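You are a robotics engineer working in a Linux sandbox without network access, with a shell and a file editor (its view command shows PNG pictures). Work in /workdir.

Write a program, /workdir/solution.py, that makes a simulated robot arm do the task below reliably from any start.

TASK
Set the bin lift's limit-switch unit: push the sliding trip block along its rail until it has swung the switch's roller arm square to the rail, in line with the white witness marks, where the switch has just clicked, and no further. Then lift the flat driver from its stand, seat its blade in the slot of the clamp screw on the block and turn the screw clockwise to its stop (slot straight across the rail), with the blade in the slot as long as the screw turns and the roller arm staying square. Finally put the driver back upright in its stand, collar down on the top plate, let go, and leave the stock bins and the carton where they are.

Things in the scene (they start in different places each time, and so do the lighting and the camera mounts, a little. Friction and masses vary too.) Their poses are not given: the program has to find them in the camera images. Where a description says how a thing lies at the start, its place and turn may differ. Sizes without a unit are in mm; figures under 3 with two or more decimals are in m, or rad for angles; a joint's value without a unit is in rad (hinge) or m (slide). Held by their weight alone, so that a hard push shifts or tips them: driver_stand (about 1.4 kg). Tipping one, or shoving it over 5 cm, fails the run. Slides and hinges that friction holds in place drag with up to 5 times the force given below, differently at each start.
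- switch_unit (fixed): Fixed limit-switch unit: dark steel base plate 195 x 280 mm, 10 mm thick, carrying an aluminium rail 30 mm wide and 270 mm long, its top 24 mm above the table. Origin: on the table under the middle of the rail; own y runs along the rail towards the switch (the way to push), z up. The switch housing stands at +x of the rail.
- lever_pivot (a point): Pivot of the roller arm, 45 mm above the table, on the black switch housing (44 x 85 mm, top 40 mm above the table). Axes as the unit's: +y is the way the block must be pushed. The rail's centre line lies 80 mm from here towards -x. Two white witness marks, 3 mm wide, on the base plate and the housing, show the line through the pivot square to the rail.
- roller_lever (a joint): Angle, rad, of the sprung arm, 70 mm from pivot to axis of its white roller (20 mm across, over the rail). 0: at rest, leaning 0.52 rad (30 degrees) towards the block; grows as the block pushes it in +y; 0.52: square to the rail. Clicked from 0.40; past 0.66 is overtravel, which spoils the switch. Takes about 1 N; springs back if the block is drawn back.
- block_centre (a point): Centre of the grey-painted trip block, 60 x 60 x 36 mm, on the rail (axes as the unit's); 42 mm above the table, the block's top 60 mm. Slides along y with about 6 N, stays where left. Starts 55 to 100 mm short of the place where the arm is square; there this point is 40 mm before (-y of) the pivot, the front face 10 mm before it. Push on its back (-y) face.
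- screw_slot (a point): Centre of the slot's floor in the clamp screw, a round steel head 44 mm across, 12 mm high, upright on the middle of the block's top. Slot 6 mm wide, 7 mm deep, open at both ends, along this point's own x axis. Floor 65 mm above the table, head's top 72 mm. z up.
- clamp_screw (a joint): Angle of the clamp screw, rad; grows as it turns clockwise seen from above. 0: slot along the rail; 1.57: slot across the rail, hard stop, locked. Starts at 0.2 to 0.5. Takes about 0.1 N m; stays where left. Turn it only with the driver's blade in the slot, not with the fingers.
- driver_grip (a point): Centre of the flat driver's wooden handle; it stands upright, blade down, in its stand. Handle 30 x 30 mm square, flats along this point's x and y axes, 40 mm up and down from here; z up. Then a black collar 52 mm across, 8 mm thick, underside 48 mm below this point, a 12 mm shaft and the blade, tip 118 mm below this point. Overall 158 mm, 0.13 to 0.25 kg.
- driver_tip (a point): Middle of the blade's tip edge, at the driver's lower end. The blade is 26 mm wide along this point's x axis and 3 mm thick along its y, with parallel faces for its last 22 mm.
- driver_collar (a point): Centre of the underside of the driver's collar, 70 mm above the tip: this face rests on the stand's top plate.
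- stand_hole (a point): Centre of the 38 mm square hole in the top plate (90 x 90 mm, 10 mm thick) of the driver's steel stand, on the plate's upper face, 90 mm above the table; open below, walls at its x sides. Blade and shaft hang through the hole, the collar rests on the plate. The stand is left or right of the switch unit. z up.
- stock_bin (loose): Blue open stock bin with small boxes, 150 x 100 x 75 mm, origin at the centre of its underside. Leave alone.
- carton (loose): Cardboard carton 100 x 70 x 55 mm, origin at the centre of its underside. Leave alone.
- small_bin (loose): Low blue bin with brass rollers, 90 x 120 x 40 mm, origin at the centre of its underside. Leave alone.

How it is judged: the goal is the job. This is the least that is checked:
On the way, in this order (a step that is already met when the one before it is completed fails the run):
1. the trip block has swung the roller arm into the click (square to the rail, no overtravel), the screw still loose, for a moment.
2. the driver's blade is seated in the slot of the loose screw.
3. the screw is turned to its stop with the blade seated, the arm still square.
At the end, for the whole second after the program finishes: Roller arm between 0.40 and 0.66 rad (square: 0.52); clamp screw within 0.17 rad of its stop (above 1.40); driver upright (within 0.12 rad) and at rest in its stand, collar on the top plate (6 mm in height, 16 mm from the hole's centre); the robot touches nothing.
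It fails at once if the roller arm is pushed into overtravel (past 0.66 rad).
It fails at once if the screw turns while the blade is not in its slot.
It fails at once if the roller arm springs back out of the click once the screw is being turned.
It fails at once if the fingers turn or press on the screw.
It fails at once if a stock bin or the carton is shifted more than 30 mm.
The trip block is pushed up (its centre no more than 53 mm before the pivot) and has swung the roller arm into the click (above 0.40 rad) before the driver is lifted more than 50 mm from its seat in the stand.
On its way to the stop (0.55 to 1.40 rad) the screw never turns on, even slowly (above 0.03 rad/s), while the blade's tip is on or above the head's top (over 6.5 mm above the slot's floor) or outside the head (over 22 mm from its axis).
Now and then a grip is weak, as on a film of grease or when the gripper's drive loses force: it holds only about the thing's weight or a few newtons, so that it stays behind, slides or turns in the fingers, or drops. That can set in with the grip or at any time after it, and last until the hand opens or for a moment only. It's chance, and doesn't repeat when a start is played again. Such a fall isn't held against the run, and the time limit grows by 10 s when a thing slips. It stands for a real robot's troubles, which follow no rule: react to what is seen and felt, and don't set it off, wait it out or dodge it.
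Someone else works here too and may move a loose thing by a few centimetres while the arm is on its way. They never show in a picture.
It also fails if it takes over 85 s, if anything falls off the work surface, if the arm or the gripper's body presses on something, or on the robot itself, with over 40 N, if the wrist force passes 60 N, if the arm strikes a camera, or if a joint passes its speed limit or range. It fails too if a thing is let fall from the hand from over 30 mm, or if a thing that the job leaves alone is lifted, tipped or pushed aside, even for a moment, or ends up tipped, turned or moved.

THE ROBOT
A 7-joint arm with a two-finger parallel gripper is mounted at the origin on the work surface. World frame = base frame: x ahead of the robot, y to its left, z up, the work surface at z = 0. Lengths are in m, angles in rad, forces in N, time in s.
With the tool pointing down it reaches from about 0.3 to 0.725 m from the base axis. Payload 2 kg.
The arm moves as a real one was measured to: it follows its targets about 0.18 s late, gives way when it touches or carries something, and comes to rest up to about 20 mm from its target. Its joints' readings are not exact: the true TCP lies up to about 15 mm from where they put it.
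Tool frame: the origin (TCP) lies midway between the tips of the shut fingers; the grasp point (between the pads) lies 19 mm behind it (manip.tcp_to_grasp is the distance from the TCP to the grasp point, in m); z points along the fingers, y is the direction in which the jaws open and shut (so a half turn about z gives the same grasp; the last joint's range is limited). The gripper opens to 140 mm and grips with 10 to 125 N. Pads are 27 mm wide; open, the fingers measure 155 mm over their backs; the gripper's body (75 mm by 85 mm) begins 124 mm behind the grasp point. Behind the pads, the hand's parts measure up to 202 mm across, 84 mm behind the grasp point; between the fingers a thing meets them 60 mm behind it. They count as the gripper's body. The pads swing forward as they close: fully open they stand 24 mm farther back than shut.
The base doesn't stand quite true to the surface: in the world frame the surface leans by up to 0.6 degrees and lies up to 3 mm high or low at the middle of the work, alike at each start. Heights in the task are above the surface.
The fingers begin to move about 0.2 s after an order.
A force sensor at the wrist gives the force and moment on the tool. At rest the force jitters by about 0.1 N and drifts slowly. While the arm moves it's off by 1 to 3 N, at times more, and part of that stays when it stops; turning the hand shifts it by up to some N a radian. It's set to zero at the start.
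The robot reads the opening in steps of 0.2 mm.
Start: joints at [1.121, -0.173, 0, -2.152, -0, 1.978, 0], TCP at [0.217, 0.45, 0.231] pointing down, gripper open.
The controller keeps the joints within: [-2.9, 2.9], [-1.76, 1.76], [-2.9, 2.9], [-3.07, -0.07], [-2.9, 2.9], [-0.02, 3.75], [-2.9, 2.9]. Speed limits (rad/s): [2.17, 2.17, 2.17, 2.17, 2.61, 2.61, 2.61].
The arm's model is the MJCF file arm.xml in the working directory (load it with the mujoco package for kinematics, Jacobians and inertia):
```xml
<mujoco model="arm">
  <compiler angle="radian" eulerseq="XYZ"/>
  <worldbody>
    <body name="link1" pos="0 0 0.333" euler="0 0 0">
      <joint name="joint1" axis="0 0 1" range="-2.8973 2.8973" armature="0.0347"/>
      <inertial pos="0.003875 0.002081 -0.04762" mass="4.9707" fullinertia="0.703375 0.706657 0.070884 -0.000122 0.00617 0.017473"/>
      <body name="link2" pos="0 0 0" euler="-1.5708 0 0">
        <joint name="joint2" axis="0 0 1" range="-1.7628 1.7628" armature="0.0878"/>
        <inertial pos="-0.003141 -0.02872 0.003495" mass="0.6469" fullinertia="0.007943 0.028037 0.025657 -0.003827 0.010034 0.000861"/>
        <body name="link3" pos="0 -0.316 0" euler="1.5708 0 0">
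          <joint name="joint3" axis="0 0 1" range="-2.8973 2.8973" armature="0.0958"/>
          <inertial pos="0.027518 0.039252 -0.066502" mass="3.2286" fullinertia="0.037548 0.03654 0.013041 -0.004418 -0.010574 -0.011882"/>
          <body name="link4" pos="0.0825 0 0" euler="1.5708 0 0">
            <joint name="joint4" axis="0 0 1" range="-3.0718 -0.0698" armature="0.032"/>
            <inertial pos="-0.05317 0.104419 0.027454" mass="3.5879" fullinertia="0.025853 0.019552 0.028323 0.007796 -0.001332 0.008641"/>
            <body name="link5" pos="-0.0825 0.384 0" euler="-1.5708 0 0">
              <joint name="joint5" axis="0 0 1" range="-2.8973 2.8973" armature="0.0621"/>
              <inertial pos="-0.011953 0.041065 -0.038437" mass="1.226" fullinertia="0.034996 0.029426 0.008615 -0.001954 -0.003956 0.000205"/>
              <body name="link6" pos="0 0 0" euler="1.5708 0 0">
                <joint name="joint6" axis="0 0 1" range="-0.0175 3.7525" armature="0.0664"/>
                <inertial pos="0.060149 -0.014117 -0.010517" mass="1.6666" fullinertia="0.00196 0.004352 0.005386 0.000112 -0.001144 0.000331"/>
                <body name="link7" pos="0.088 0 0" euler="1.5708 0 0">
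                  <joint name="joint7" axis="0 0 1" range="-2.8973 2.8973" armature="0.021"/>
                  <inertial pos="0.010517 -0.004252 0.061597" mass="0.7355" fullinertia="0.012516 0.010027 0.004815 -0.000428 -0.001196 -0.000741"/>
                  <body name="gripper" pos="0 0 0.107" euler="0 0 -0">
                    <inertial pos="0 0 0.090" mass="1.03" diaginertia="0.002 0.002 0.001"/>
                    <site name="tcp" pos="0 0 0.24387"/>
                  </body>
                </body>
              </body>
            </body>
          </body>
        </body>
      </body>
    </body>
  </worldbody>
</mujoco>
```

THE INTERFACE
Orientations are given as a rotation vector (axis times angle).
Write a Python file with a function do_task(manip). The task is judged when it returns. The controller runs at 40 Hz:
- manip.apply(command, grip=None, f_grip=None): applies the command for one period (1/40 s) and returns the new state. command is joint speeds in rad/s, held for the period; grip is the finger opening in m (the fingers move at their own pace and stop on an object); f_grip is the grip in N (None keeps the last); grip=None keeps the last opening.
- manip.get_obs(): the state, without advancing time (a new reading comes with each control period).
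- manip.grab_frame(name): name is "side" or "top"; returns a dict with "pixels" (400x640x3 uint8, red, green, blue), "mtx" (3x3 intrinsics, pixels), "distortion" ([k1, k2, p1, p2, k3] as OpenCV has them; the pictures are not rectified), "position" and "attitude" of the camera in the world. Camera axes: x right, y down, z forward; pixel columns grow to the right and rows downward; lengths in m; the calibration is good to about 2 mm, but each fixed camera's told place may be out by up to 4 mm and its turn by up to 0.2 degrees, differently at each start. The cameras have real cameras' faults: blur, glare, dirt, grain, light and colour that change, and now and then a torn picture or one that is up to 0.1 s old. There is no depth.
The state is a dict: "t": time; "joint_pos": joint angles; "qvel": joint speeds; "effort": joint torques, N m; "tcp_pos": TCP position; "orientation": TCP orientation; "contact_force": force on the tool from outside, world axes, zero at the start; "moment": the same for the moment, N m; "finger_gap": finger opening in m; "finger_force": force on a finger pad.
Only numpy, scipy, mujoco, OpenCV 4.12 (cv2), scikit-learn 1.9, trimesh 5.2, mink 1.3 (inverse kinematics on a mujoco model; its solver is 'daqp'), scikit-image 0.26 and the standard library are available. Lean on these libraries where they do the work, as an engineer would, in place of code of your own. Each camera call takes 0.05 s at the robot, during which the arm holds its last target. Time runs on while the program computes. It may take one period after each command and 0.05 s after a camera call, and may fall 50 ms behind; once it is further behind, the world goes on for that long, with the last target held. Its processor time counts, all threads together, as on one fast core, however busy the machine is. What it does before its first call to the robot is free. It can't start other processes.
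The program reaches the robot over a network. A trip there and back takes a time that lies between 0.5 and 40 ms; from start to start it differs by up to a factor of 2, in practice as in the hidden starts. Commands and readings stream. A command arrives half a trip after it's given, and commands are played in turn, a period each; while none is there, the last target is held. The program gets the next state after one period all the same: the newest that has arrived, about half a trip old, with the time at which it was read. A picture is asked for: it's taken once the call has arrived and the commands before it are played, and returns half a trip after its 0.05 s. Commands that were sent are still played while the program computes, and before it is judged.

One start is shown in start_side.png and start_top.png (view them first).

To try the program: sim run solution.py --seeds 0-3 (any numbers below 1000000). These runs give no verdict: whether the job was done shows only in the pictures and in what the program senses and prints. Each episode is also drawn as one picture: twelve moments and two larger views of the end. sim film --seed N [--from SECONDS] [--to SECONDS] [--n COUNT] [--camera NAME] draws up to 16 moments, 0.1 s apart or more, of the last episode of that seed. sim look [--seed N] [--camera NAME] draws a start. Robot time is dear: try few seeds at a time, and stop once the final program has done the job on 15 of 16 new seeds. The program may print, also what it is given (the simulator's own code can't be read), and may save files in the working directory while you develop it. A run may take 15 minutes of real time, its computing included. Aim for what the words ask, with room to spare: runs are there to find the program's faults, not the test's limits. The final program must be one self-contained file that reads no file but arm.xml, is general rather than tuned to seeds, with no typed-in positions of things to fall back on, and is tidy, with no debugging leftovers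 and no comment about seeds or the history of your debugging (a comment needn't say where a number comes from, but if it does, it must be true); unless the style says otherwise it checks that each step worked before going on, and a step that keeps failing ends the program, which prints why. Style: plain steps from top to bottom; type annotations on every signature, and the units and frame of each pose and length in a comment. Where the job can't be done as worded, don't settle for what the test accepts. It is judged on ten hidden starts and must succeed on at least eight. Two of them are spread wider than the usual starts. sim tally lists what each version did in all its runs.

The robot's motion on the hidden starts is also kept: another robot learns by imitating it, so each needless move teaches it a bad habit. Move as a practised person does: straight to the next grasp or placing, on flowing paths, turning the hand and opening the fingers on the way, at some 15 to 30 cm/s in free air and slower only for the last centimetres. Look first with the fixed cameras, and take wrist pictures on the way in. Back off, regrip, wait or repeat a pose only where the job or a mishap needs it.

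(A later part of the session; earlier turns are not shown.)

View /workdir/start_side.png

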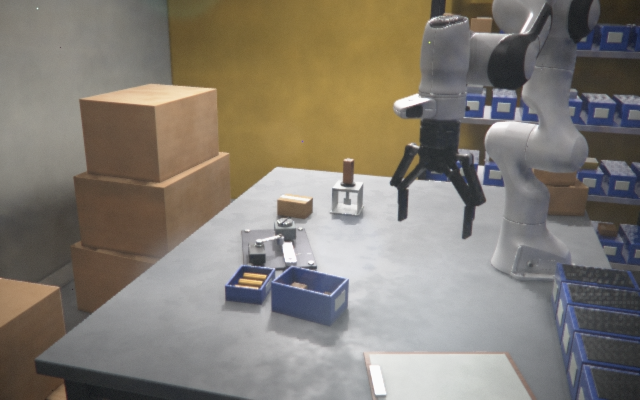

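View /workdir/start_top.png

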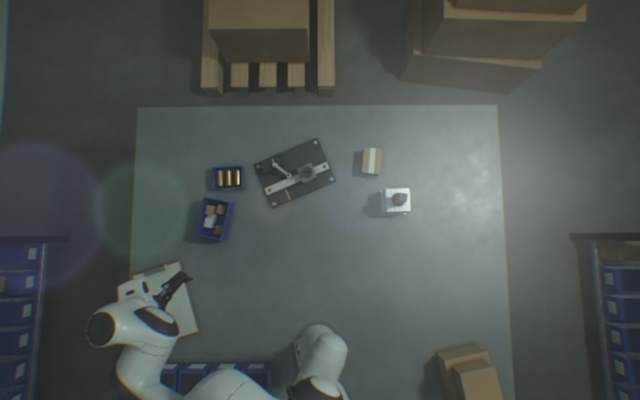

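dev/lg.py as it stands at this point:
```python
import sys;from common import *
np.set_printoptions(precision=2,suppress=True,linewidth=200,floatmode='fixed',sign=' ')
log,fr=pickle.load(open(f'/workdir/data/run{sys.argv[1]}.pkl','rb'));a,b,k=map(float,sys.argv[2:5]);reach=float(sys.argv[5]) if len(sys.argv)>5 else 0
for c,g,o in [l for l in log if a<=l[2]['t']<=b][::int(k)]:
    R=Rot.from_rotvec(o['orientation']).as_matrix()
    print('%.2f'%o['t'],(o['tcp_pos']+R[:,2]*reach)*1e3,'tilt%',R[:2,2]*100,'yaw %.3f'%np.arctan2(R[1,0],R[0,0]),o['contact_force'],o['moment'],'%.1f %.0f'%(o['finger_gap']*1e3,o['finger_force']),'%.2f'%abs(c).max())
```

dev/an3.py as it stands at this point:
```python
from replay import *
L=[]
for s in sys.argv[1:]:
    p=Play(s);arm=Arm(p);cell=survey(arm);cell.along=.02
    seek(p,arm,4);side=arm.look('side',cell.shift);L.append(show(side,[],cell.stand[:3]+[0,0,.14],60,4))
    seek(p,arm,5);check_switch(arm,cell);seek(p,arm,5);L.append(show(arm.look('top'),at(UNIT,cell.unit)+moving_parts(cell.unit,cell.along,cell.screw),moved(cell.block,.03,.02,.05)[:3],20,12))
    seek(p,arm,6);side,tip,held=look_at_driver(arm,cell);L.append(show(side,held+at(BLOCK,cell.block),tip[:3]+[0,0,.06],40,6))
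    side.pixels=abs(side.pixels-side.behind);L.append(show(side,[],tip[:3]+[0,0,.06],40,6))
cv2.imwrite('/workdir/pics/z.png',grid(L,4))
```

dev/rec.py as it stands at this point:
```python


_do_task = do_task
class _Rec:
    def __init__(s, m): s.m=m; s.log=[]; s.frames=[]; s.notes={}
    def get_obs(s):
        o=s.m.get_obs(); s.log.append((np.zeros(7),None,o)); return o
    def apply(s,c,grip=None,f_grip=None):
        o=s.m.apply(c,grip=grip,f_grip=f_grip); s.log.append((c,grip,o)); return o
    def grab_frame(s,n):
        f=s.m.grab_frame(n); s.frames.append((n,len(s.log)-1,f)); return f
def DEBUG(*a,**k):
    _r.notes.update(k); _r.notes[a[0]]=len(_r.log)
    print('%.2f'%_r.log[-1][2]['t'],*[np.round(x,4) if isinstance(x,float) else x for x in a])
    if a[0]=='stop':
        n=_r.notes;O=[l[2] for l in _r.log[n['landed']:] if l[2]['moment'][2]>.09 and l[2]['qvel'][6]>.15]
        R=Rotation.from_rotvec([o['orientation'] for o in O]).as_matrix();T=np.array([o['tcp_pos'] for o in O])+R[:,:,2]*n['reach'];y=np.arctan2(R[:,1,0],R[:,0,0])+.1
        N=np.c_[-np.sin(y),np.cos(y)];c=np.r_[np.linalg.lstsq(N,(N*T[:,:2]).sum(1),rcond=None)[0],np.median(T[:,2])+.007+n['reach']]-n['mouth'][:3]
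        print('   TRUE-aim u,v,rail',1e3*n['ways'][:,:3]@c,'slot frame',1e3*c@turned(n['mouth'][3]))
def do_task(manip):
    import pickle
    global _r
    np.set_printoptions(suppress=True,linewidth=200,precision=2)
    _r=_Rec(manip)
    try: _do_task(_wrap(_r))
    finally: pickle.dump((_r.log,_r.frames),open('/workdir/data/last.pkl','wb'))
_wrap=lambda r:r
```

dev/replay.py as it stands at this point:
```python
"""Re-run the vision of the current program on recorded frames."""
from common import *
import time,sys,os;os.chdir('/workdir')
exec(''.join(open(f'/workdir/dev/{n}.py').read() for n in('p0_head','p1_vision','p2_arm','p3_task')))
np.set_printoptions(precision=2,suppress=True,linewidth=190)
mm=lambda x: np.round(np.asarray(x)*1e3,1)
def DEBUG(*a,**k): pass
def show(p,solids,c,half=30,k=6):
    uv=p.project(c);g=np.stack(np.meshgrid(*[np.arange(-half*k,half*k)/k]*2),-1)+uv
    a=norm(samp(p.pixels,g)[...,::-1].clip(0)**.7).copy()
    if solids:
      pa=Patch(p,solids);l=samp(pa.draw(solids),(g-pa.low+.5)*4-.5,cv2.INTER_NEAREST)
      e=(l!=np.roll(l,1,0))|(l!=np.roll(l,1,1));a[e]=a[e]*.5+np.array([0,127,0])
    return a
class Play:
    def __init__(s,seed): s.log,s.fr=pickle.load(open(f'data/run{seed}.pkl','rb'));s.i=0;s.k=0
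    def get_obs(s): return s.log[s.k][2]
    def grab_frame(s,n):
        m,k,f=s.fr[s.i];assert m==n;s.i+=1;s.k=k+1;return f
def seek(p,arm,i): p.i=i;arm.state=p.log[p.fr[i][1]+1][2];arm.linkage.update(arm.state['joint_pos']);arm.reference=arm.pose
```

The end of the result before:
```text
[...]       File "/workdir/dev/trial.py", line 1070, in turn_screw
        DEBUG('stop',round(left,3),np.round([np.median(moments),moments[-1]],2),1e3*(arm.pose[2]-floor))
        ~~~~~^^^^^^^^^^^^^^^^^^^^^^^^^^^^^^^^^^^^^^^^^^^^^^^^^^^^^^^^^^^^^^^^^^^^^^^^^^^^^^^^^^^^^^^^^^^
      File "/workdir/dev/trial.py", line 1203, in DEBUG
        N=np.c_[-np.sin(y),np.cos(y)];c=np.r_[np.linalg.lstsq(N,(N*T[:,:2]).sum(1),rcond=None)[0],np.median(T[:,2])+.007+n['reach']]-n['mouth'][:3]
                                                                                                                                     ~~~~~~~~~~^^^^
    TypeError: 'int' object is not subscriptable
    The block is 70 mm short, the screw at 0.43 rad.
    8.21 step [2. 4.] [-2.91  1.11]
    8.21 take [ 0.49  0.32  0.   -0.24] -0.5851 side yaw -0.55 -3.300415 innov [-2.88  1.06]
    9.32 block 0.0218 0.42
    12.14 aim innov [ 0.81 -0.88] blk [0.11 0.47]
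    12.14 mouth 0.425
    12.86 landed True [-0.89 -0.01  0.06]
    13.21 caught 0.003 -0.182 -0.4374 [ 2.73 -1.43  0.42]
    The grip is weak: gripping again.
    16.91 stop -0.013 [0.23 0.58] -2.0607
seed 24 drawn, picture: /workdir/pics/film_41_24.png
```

```bash
cd /workdir; sed -i 's/_r.notes.update(k); _r.notes\[a\[0\]\]=len(_r.log)/_r.notes[a[0]]=len(_r.log); _r.notes.update(k)/' dev/rec.py; python dev/lg.py 22 10.3 13 3 .091; echo; python dev/lg.py 24 12.8 16.9 3 .091
cat > dev/an3.py <<'E'
from replay import *
L=[]
for s in sys.argv[1:]:
    p=Play(s);arm=Arm(p);cell=survey(arm);cell.along=.02
    seek(p,arm,4);side=arm.look('side',cell.shift);L.append(show(side,[],cell.stand[:3]+[0,0,.12],50,5));L.append(show(side,at(STAND,cell.stand)+at(DRIVER,cell.driver),cell.stand[:3]+[0,0,.12],50,5))
cv2.imwrite('/workdir/pics/z.png',grid(L,4))
E
sed -i 's/arm.linkage.update/arm.linkage.configuration.update/' dev/replay.py; python dev/an3.py 12 24 22 21
```

View /workdir/pics/z.png

```text
10.30 [ 436.89 -433.42   24.47] tilt% [-0.04  0.00] yaw 0.091 [-0.13 -0.05 -0.07] [-0.04  0.09  0.01] 40.2 0 0.34
10.38 [ 437.60 -434.31   25.32] tilt% [ 0.12 -0.17] yaw 0.091 [-0.15 -2.23 -0.37] [-0.64  0.11  0.01] 29.4 68 0.09
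10.45 [ 437.48 -434.24   25.11] tilt% [ 0.09 -0.15] yaw 0.091 [ 0.12  0.45 -1.89] [ 0.01  0.02  0.01] 29.4 68 0.17
10.53 [ 437.36 -434.12   24.88] tilt% [ 0.06 -0.12] yaw 0.091 [-0.02  0.36  0.08] [-0.03  0.08  0.01] 29.4 68 0.27
10.60 [ 437.38 -434.15   24.97] tilt% [ 0.07 -0.13] yaw 0.091 [ 0.15  0.17 -1.61] [-0.08  0.02  0.01] 29.4 68 0.28
10.68 [ 437.47 -434.23   25.75] tilt% [ 0.11 -0.17] yaw 0.091 [-0.16  0.23 -2.97] [-0.06  0.08  0.01] 29.4 68 0.41
10.75 [ 437.26 -434.02   29.14] tilt% [ 0.09 -0.15] yaw 0.090 [-0.41  0.14 -3.28] [-0.06  0.12  0.01] 29.4 68 0.49
10.82 [ 436.96 -433.74   36.98] tilt% [ 0.03 -0.10] yaw 0.090 [-0.42  0.06 -3.26] [-0.05  0.11  0.01] 29.4 68 0.51
10.90 [ 436.83 -433.62   49.75] tilt% [ 0.01 -0.08] yaw 0.090 [-1.39 -0.05 -2.89] [-0.06  0.12  0.01] 29.4 68 0.45
10.97 [ 436.92 -433.72   66.27] tilt% [ 0.06 -0.13] yaw 0.090 [-0.85  0.16 -2.73] [-0.06  0.11  0.01] 29.4 68 0.35
11.05 [ 437.08 -433.70   84.11] tilt% [ 0.16 -0.23] yaw 0.090 [-0.86 -0.15 -2.03] [-0.12  0.13  0.01] 29.4 68 0.30
11.12 [ 437.77 -431.95  100.22] tilt% [ 0.26 -0.32] yaw 0.093 [ 0.11 -0.92 -0.45] [-0.24  0.02 -0.02] 29.4 70 1.02
11.20 [ 439.81 -426.18  112.21] tilt% [ 0.29 -0.35] yaw 0.105 [-0.69 -1.08 -0.22] [-0.37  0.25 -0.01] 29.7 24 0.58
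11.28 [ 444.12 -415.16  119.52] tilt% [ 0.23 -0.28] yaw 0.132 [-0.42 -1.88  0.67] [-0.31  0.18 -0.01] 29.9 14 0.12
11.35 [ 449.91 -400.50  122.54] tilt% [ 0.14 -0.19] yaw 0.165 [-0.05  2.40 -0.39] [ 0.27 -0.04  0.03] 28.8 122 0.12
11.43 [ 453.99 -390.28  123.35] tilt% [ 0.03 -0.09] yaw 0.185 [ 1.38  2.71 -1.45] [ 0.32 -0.12  0.03] 28.8 122 0.39
11.50 [ 454.62 -387.25  122.75] tilt% [-0.10  0.02] yaw 0.190 [ 1.48  1.76 -2.10] [ 0.18 -0.22  0.00] 28.8 122 0.35
11.57 [ 452.86 -388.72  122.28] tilt% [-0.17  0.08] yaw 0.187 [-0.23 -0.01 -2.38] [-0.07  0.14 -0.00] 28.8 122 0.34
11.65 [ 451.78 -390.12  122.62] tilt% [-0.13  0.04] yaw 0.188 [-0.71 -1.19 -1.90] [-0.23  0.21 -0.01] 28.8 122 0.34
11.72 [ 452.42 -388.35  123.48] tilt% [-0.07 -0.01] yaw 0.197 [-0.84 -2.21 -1.97] [-0.37  0.20  0.00] 28.8 122 0.36
11.80 [ 455.07 -381.17  124.73] tilt% [-0.04 -0.03] yaw 0.217 [ 0.00 -2.38 -2.11] [-0.37  0.19 -0.02] 28.8 122 0.33
11.88 [ 459.96 -368.33  126.27] tilt% [-0.06 -0.02] yaw 0.247 [-0.29 -1.84 -1.07] [-0.25  0.15 -0.00] 28.8 122 0.29
11.95 [ 466.20 -352.00  127.91] tilt% [-0.08 -0.00] yaw 0.282 [-0.33 -0.78 -1.22] [-0.08  0.06  0.01] 28.8 122 0.31
12.03 [ 472.48 -335.16  129.43] tilt% [-0.11  0.01] yaw 0.318 [ 0.10  0.88 -1.88] [ 0.01  0.02  0.01] 28.8 122 0.31
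12.10 [ 477.92 -319.68  130.71] tilt% [-0.13  0.02] yaw 0.352 [-0.36  0.87 -1.98] [ 0.02  0.02  0.02] 28.8 122 0.33
12.18 [ 482.54 -305.88  131.80] tilt% [-0.14  0.02] yaw 0.385 [ 0.45  0.82 -1.73] [-0.01  0.04  0.01] 28.8 122 0.35
12.25 [ 486.81 -293.20  132.79] tilt% [-0.13  0.01] yaw 0.417 [-0.40 -0.15 -2.73] [-0.06  0.06  0.01] 28.8 122 0.37
12.32 [ 491.29 -280.74  133.78] tilt% [-0.10 -0.01] yaw 0.450 [-0.45 -0.94 -1.99] [-0.10  0.08  0.01] 28.8 122 0.37
12.40 [ 496.35 -267.76  134.83] tilt% [-0.02 -0.05] yaw 0.482 [-0.77 -0.57 -1.69] [-0.11  0.07  0.00] 28.8 122 0.36
12.47 [ 501.99 -253.98  135.95] tilt% [ 0.08 -0.10] yaw 0.516 [-1.15 -0.33 -1.52] [-0.11  0.05  0.01] 28.8 122 0.36
12.55 [ 507.63 -239.43  137.15] tilt% [ 0.13 -0.12] yaw 0.549 [-1.18  0.37 -1.59] [-0.09  0.04  0.01] 28.8 122 0.35
12.62 [ 512.98 -224.52  138.41] tilt% [ 0.11 -0.11] yaw 0.583 [ 0.33 -0.42 -1.44] [-0.05  0.03  0.01] 28.8 122 0.35
12.70 [ 518.07 -209.84  139.75] tilt% [ 0.08 -0.09] yaw 0.616 [-0.23  0.11 -2.28] [-0.06  0.02  0.01] 28.8 122 0.35
12.78 [ 522.96 -195.59  140.95] tilt% [ 0.09 -0.09] yaw 0.650 [ 0.01 -0.33 -1.72] [-0.05  0.02  0.01] 28.8 122 0.36
12.85 [ 527.58 -181.66  141.97] tilt% [ 0.10 -0.09] yaw 0.683 [-1.08 -0.18 -2.11] [-0.07  0.04  0.01] 28.8 122 0.36
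12.93 [ 532.24 -167.91  143.10] tilt% [ 0.10 -0.09] yaw 0.716 [-0.34  0.05 -2.35] [-0.07  0.05  0.02] 28.8 122 0.36
13.00 [ 536.90 -154.08  144.59] tilt% [ 0.13 -0.10] yaw 0.749 [-0.74 -0.11 -2.14] [-0.09  0.04  0.01] 28.8 122 0.35

12.81 [ 484.29   72.76   77.04] tilt% [-0.05 -0.07] yaw 1.012 [-0.00 -0.14 -1.55] [-0.05 -0.00 -0.00] 29.4 68 0.05
12.88 [ 484.76   72.94   75.96] tilt% [ 0.02 -0.06] yaw 1.012 [-1.23 -0.28  2.28] [-0.25  0.27  0.01] 29.4 69 1.62
12.96 [ 485.40   73.04   75.94] tilt% [ 0.17 -0.04] yaw 1.012 [-0.17 -0.13 -0.93] [-0.18 -0.10  0.00] 29.4 68 0.18
13.03 [ 485.34   73.32   75.68] tilt% [ 0.19 -0.04] yaw 1.012 [ 1.23 -0.92 -1.11] [-0.51 -0.54  0.01] 29.4 68 0.04
13.11 [ 485.23   73.49   75.61] tilt% [ 0.18 -0.04] yaw 1.011 [ 1.57 -1.51 -0.85] [-0.72 -0.85  0.01] 29.4 69 0.06
13.18 [ 485.09   73.48   75.51] tilt% [ 0.15 -0.04] yaw 1.010 [ 2.15 -1.47 -0.64] [-0.72 -1.12  0.00] 29.4 69 0.06
13.26 [ 484.89   73.50   75.35] tilt% [ 0.12 -0.05] yaw 1.009 [ 3.18 -1.87 -0.61] [-0.89 -1.48  0.01] 29.4 69 0.52
13.33 [ 485.44   73.48   75.33] tilt% [ 0.25 -0.02] yaw 1.009 [-0.13 -1.12 -1.81] [-0.71 -0.41  0.03] 29.4 69 0.08
13.41 [ 485.80   73.23   73.79] tilt% [ 0.18 -0.02] yaw 1.008 [ 0.12 -0.17 -0.85] [-0.03 -0.04 -0.01] 29.4 69 0.10
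13.48 [ 485.34   73.11   70.79] tilt% [-0.19 -0.07] yaw 1.008 [ 1.39 -0.96 -0.88] [-0.35 -0.50  0.01] 29.4 69 0.34
13.56 [ 486.09   73.22   68.99] tilt% [-0.28 -0.09] yaw 1.008 [ 0.46 -0.06  3.93] [-0.11  0.09 -0.01] 29.4 69 1.23
13.63 [ 486.30   73.25   69.01] tilt% [-0.24 -0.08] yaw 1.008 [ 0.25  0.39  5.23] [ 0.05 -0.07 -0.01] 29.4 69 1.23
13.71 [ 486.33   73.31   68.97] tilt% [-0.21 -0.06] yaw 0.991 [ 0.07  0.05  6.20] [-0.08 -0.02  0.03] 29.4 69 1.65
13.78 [ 486.27   73.30   68.97] tilt% [-0.16 -0.05] yaw 0.938 [-0.13 -0.06  7.03] [-0.12 -0.04  0.03] 29.4 69 1.12
13.86 [ 486.47   73.32   68.95] tilt% [-0.04 -0.04] yaw 0.854 [ 0.98 -0.79  4.55] [-0.11 -0.27  0.28] 29.4 72 1.25
13.93 [ 486.62   73.38   68.80] tilt% [ 0.04 -0.03] yaw 0.757 [ 0.56  0.16  4.69] [-0.24 -0.27  0.24] 29.6 40 1.20
14.01 [ 486.09   73.25   67.98] tilt% [-0.02 -0.03] yaw 0.663 [ 0.83 -2.25  1.90] [-0.94 -0.79  0.26] 29.7 22 0.08
14.08 [ 485.81   73.00   67.61] tilt% [-0.06 -0.04] yaw 0.575 [ 1.91 -1.93  0.90] [-1.05 -0.85  0.22] 29.7 22 0.49
14.16 [ 485.80   72.82   67.58] tilt% [-0.07 -0.04] yaw 0.522 [ 2.05 -1.79  1.86] [-1.04 -0.68  0.22] 29.7 22 0.28
14.23 [ 485.71   72.78   67.51] tilt% [-0.08 -0.04] yaw 0.509 [ 1.87 -2.07  1.53] [-1.08 -0.69  0.26] 29.7 22 0.12
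14.31 [ 485.91   72.78   67.54] tilt% [-0.04 -0.03] yaw 0.512 [ 1.66 -1.64  0.58] [-1.03 -0.52  0.20] 29.7 21 0.05
14.38 [ 486.05   72.78   67.56] tilt% [-0.01 -0.03] yaw 0.517 [-0.08  0.97 -0.07] [ 0.30  0.17 -0.06] 32.1 0 0.08
14.46 [ 485.97   72.86   67.51] tilt% [-0.02 -0.02] yaw 0.519 [ 0.29  0.52 -0.02] [-0.05  0.03 -0.01] 38.0 0 0.05
14.53 [ 485.95   72.86   67.51] tilt% [-0.02 -0.02] yaw 0.520 [ 0.06  0.41  0.06] [-0.04  0.02 -0.02] 38.0 0 0.62
14.61 [ 485.97   72.86   67.52] tilt% [-0.02 -0.02] yaw 0.522 [ 0.18  0.47  0.19] [-0.03  0.03 -0.02] 38.0 0 1.39
14.68 [ 485.97   72.86   67.51] tilt% [-0.02 -0.02] yaw 0.540 [-0.20  0.53 -0.24] [-0.04  0.03 -0.05] 38.0 0 1.70
14.76 [ 485.96   72.87   67.51] tilt% [-0.02 -0.02] yaw 0.592 [-0.08  0.33 -0.27] [-0.04  0.02 -0.04] 38.0 0 0.91
14.83 [ 485.97   72.86   67.51] tilt% [-0.02 -0.02] yaw 0.679 [ 0.22  0.44  0.53] [-0.04  0.03 -0.00] 38.0 0 0.06
14.91 [ 485.96   72.86   67.51] tilt% [-0.02 -0.02] yaw 0.767 [ 0.77  0.15  0.16] [-0.02  0.00  0.03] 38.0 0 0.45
14.98 [ 485.97   72.86   67.51] tilt% [-0.02 -0.02] yaw 0.820 [-0.10  0.28 -0.30] [-0.03  0.02  0.04] 38.0 0 1.03
15.06 [ 485.96   72.86   67.51] tilt% [-0.02 -0.02] yaw 0.832 [ 0.04  0.20 -0.25] [-0.06  0.01 -0.02] 38.0 0 0.14
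15.13 [ 485.96   72.87   67.51] tilt% [-0.02 -0.02] yaw 0.831 [ 0.38  0.31 -0.05] [-0.06 -0.04  0.00] 38.0 0 0.05
15.21 [ 485.97   72.86   67.51] tilt% [-0.02 -0.02] yaw 0.825 [ 0.25  0.09  0.23] [-0.04 -0.01 -0.00] 38.0 0 0.01
15.28 [ 486.01   72.87   67.54] tilt% [-0.01 -0.02] yaw 0.820 [ 2.55 -0.97  5.96] [-1.05 -0.75 -0.11] 30.7 40 0.01
15.36 [ 486.57   72.48   67.92] tilt% [ 0.10 -0.02] yaw 0.815 [ 0.43 -0.97 -1.64] [-0.35 -0.22 -0.01] 30.3 67 0.20
15.43 [ 486.54   72.44   67.90] tilt% [ 0.10 -0.02] yaw 0.814 [ 0.17 -0.19 -1.37] [-0.28 -0.16 -0.01] 30.3 67 0.95
15.51 [ 486.55   72.44   67.90] tilt% [ 0.10 -0.02] yaw 0.810 [ 0.19 -0.07 -1.15] [-0.20 -0.07  0.02] 30.3 67 1.36
15.58 [ 486.52   72.43   67.84] tilt% [ 0.09 -0.02] yaw 0.778 [ 0.22  0.42 -0.16] [-0.01  0.03  0.03] 30.3 67 1.72
15.66 [ 486.49   72.44   67.79] tilt% [ 0.08 -0.02] yaw 0.715 [ 0.37  0.32  0.90] [ 0.02  0.05  0.02] 30.3 67 1.22
15.73 [ 486.46   72.43   67.75] tilt% [ 0.07 -0.02] yaw 0.623 [ 0.21  0.13  2.10] [ 0.07  0.07 -0.01] 30.3 67 1.23
15.81 [ 486.29   72.63   67.70] tilt% [ 0.03  0.00] yaw 0.528 [ 0.74  0.93  3.55] [ 0.04 -0.22  0.24] 30.1 66 1.23
15.88 [ 486.28   72.63   67.68] tilt% [ 0.03  0.00] yaw 0.436 [ 1.81  0.03  3.23] [-0.19 -0.64  0.24] 30.1 66 1.21
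15.96 [ 486.28   72.63   67.67] tilt% [ 0.02  0.00] yaw 0.345 [ 2.29 -1.19  2.81] [-0.46 -1.03  0.26] 30.1 66 1.21
16.03 [ 486.37   72.59   67.67] tilt% [ 0.04  0.01] yaw 0.254 [ 2.61 -1.24  2.67] [-0.66 -1.14  0.25] 30.1 66 1.21
16.11 [ 486.47   72.45   67.66] tilt% [ 0.06  0.01] yaw 0.163 [ 2.22 -1.37  3.54] [-0.62 -1.14  0.25] 30.1 66 1.21
16.18 [ 486.54   72.34   67.64] tilt% [ 0.07  0.01] yaw 0.072 [ 2.83 -1.37  3.58] [-0.72 -1.20  0.26] 30.1 66 0.44
16.26 [ 486.58   72.23   67.62] tilt% [ 0.07  0.01] yaw -0.018 [ 2.92 -1.23  4.40] [-0.81 -1.27  0.22] 30.1 66 0.34
16.33 [ 486.62   72.15   67.62] tilt% [ 0.07  0.01] yaw -0.088 [ 3.17 -1.34  3.72] [-0.93 -1.30  0.23] 30.1 66 0.21
16.41 [ 486.63   72.06   67.62] tilt% [ 0.08  0.01] yaw -0.136 [ 3.31 -1.59  4.32] [-0.92 -1.29  0.23] 30.1 67 0.16
16.48 [ 486.64   71.99   67.62] tilt% [ 0.07  0.01] yaw -0.168 [ 3.41 -1.93  4.68] [-0.87 -1.29  0.24] 30.1 67 0.12
16.56 [ 486.65   71.94   67.62] tilt% [ 0.08  0.01] yaw -0.191 [ 3.19 -1.62  4.97] [-0.83 -1.27  0.24] 30.1 67 0.26
16.63 [ 486.66   71.93   67.62] tilt% [ 0.08  0.02] yaw -0.206 [ 3.09 -1.49  4.60] [-0.87 -1.29  0.25] 30.1 67 0.26
16.71 [ 486.65   71.91   67.62] tilt% [ 0.07  0.02] yaw -0.222 [ 3.16 -1.66  4.87] [-0.85 -1.27  0.34] 30.1 66 0.26
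16.78 [ 486.66   71.91   67.63] tilt% [ 0.08  0.02] yaw -0.239 [ 1.48 -0.76  7.85] [-0.51 -0.47  0.37] 29.9 66 0.27
16.86 [ 486.66   71.91   67.62] tilt% [ 0.08  0.02] yaw -0.254 [ 1.50 -0.38  7.67] [-0.35 -0.39  0.53] 29.9 66 0.28
The block is 56 mm short, the screw at 0.42 rad.
The block is 70 mm short, the screw at 0.43 rad.
The block is 83 mm short, the screw at 0.47 rad.
The block is 81 mm short, the screw at 0.44 rad.
```

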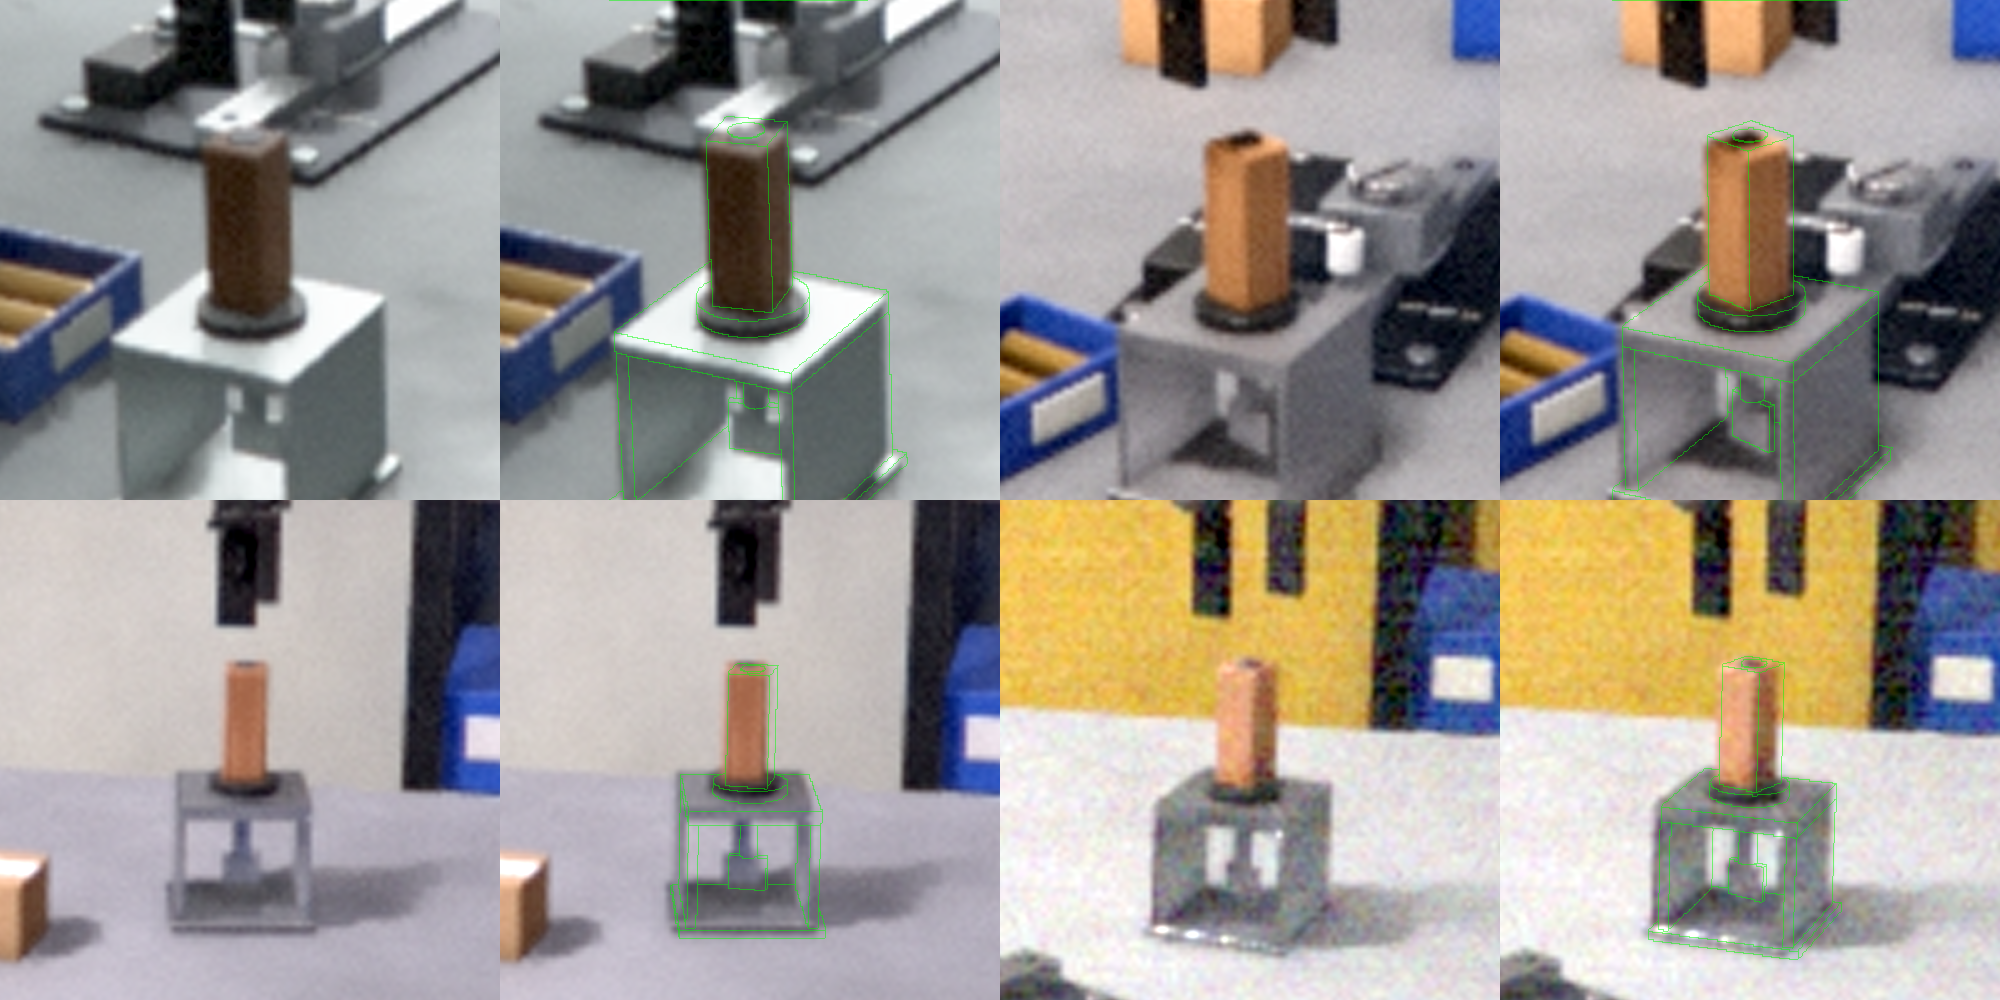

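```bash
cd /workdir; mkdir -p data/v3; cp data/run*.pkl data/v3/; cat > dev/an8.py <<'E'
from replay import *
import glob,io,contextlib
no=np.zeros((0,4))
def edges(top,unit,al):
    y=np.arange(-.045,.0451,.0005);P=np.array([[(x,al+t,.058) for x in(-.026,-.023,-.020,.020,.023,.026)] for t in y])
    g=np.gradient(top.colours(placed(unit,P),cv2.INTER_LANCZOS4).mean((1,2)));sc=g[:61]-g[120:];return al+(sc.argmax()-30)*.0005
seen=set()
for fn in sorted(glob.glob('data/v[123]/run*.pkl'))[::-1]:
    if fn[7:] in seen: continue
    seen.add(fn[7:]);v1='v1' in fn;log,fr=pickle.load(open(fn,'rb'));S=[(k,f) for n,k,f in fr if n=='side'];T=[(k,f) for n,k,f in fr if n=='top']
    p=Play(1);p.log,p.fr=log,fr;arm=Arm(p)
    with contextlib.redirect_stdout(io.StringIO()): cell=survey(arm)
    rail=cell.rail[:3];unit=cell.unit;t1=Picture([T[2+v1][1]],0,no)
    k=next(i for i,l in enumerate(log) if -l[2]['contact_force']@rail>3.5 and l[2]['tcp_pos'][2]<.06);dist=max((l[2]['tcp_pos']-log[k][2]['tcp_pos'])@rail for l in log[k:S[2][0]] if l[2]['tcp_pos'][2]<.06)
    a2=find_block(t1,unit,.35,0,.04)
    lev=fit(t1,lambda v:at(LEVER,moved(unit,PIVOT_X,PIVOT_Y+v[1],yaw=v[0])),[0,0],np.diag([.04,.002]),at(UNIT,unit)+at(BLOCK,moved(unit,y=a2)),rounds=14)
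    out=[fn[5:],'end by start fit/edges | end fit/edges/lever',mm([cell.along+dist,edges(cell.top,unit,cell.along)+dist,a2,edges(t1,unit,a2),.02-.07*lev[0]])]
    k,f=S[2+v1];side=Picture([f],cell.shift,no);arm.state=log[k+1][2];h=arm.pose-cell.offset.near(arm.pose);cover=ignored(at(hand(OPEN),h));st=steps_within(.06,np.eye(4)[:2]);A=side.across(cell.stand);near=np.linalg.norm(st@A.T,axis=1)<.008
    for d in([0,0],[.025,0],[0,.035],[-.02,-.02]):
        d=np.r_[d,0,0];c=cell.stand-d+.1*UP;sc=matches(side,at(STAND,cell.stand-d)+at(DRIVER,cell.driver-d)+cover,side.project((c+st)[:,:3])-side.project(c[:3]));out+=[mm(st[sc.argmax()]-d)[:2],'%.2f'%(sc.max()/sc[near].max())]
    f0=spot(side,hand(OPEN),h,.008);side.set_behind(cell.side);f1=spot(side,hand(OPEN),h,.008);out+=['fing',mm(A@(f0-h)),mm(A@(f1-h)),cell.side.hides(h)]
    print(*out)
E
python dev/an8.py
```

```text
v3/run24.pkl end by start fit/edges | end fit/edges/lever [20.5 23.5 21.8 19.8 20.4] [-60.  26.] 1.07 [-85.  38.] 2.12 [-38. -95.] 1.28 [76. 30.] 1.59 fing [1.  0.9] [1.3 0.8] False
v3/run23.pkl end by start fit/edges | end fit/edges/lever [20.1 21.1 20.8 19.3 21. ] [-6.  8.] 1.00 [-3.  4.] 2.94 [-6.  9.] 2.01 [-6.  8.] 1.32 fing [1.7 2.5] [1.7 2.4] False
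v3/run22.pkl end by start fit/edges | end fit/edges/lever [20.3 22.8 21.5 20.5 21.2] [  6. -18.] 1.00 [  3. -12.] 1.85 [  4. -13.] 1.08 [  4. -16.] 1.89 fing [-0.7  0.2] [-0.7  0.2] False
v3/run21.pkl end by start fit/edges | end fit/edges/lever [19.7 22.7 21.1 20.6 19.7] [ 4. -4.] 1.00 [  5. -10.] 1.74 [ 2. -5.] 1.14 [  4. -12.] 2.01 fing [-4.6 -0.1] [-4.4  0.4] True
v3/run12.pkl end by start fit/edges | end fit/edges/lever [19.9 17.4 17.2 16.2 19.8] [-2.  8.] 1.00 [-1.  8.] 2.92 [-2. 11.] 1.85 [-2.  8.] 2.57 fing [-0.8  3.2] [-0.4  2.5] False
v3/run1.pkl end by start fit/edges | end fit/edges/lever [19.7 17.2 17.1 14.6 17.9] [0. 4.] 1.00 [-1.  2.] 1.96 [-2.  9.] 1.53 [0. 4.] 2.07 fing [-0.1  0.9] [-0.1  0.8] False
v2/run20.pkl end by start fit/edges | end fit/edges/lever [19.4 17.9 18.2 16.7 17.9] [-6. 20.] 1.00 [-85. -60.] 1.36 [-4. 11.] 1.15 [-4. 12.] 1.23 fing [ 3.6 -1. ] [ 3.5 -0.6] True
v2/run15.pkl end by start fit/edges | end fit/edges/lever [20.  20.5 20.3 19.3 20.7] [ 0. -6.] 1.00 [-85. -50.] 1.99 [ 2. -1.] 1.11 [ 2. -4.] 2.26 fing [-0.1  0.1] [-0.1  0.1] True
v1/run9.pkl end by start fit/edges | end fit/edges/lever [23.7 23.7 23.3 21.3 22.4] [  8. -26.] 1.00 [  7. -18.] 1.86 [  6. -15.] 1.09 [  8. -24.] 2.01 fing [-7.5 -1.7] [-7.4 -1.7] False
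v1/run7.pkl end by start fit/edges | end fit/edges/lever [22.  24.5 23.1 22.6 22.3] [2. 4.] 1.00 [1. 8.] 1.54 [2. 9.] 2.38 [2. 8.] 1.90 fing [ 0.9 -0.8] [ 0.6 -0.8] False
v1/run4.pkl end by start fit/edges | end fit/edges/lever [21.9 20.4 21.2 18.7 21.8] [2. 8.] 1.00 [-81. -40.] 1.44 [-60. -77.] 1.79 [ 2. 14.] 1.57 fing [1.4 1.3] [1.4 1.5] False
v1/run14.pkl end by start fit/edges | end fit/edges/lever [22.7 19.2 20.3 18.8 21.4] [-2.  6.] 1.00 [-1. 12.] 2.37 [-2. 17.] 1.37 [-2. 10.] 2.58 fing [0.5 0.3] [0.5 0.3] False
v1/run11.pkl end by start fit/edges | end fit/edges/lever [23.  22.  20.6 19.6 22.4] [-60. -60.] 1.19 [-73. -60.] 1.74 [-60. -93.] 1.52 [-2. 22.] 1.44 fing [2.  1.6] [2.  1.8] True
v1/run10.pkl end by start fit/edges | end fit/edges/lever [22.  22.  21.  20.  20.8] [-4.  8.] 1.00 [-5. 10.] 1.45 [-6. 11.] 1.54 [-4.  6.] 1.68 fing [-1.2  1.9] [-1.1  1.7] False
v1/run0.pkl end by start fit/edges | end fit/edges/lever [22.7 25.7 21.7 23.7 21.8] [20. 28.] 1.25 [-85. -32.] 2.06 [34. -9.] 1.47 [20. 24.] 1.00 fing [-0.4  1.5] [-0.4  1.4] False
```

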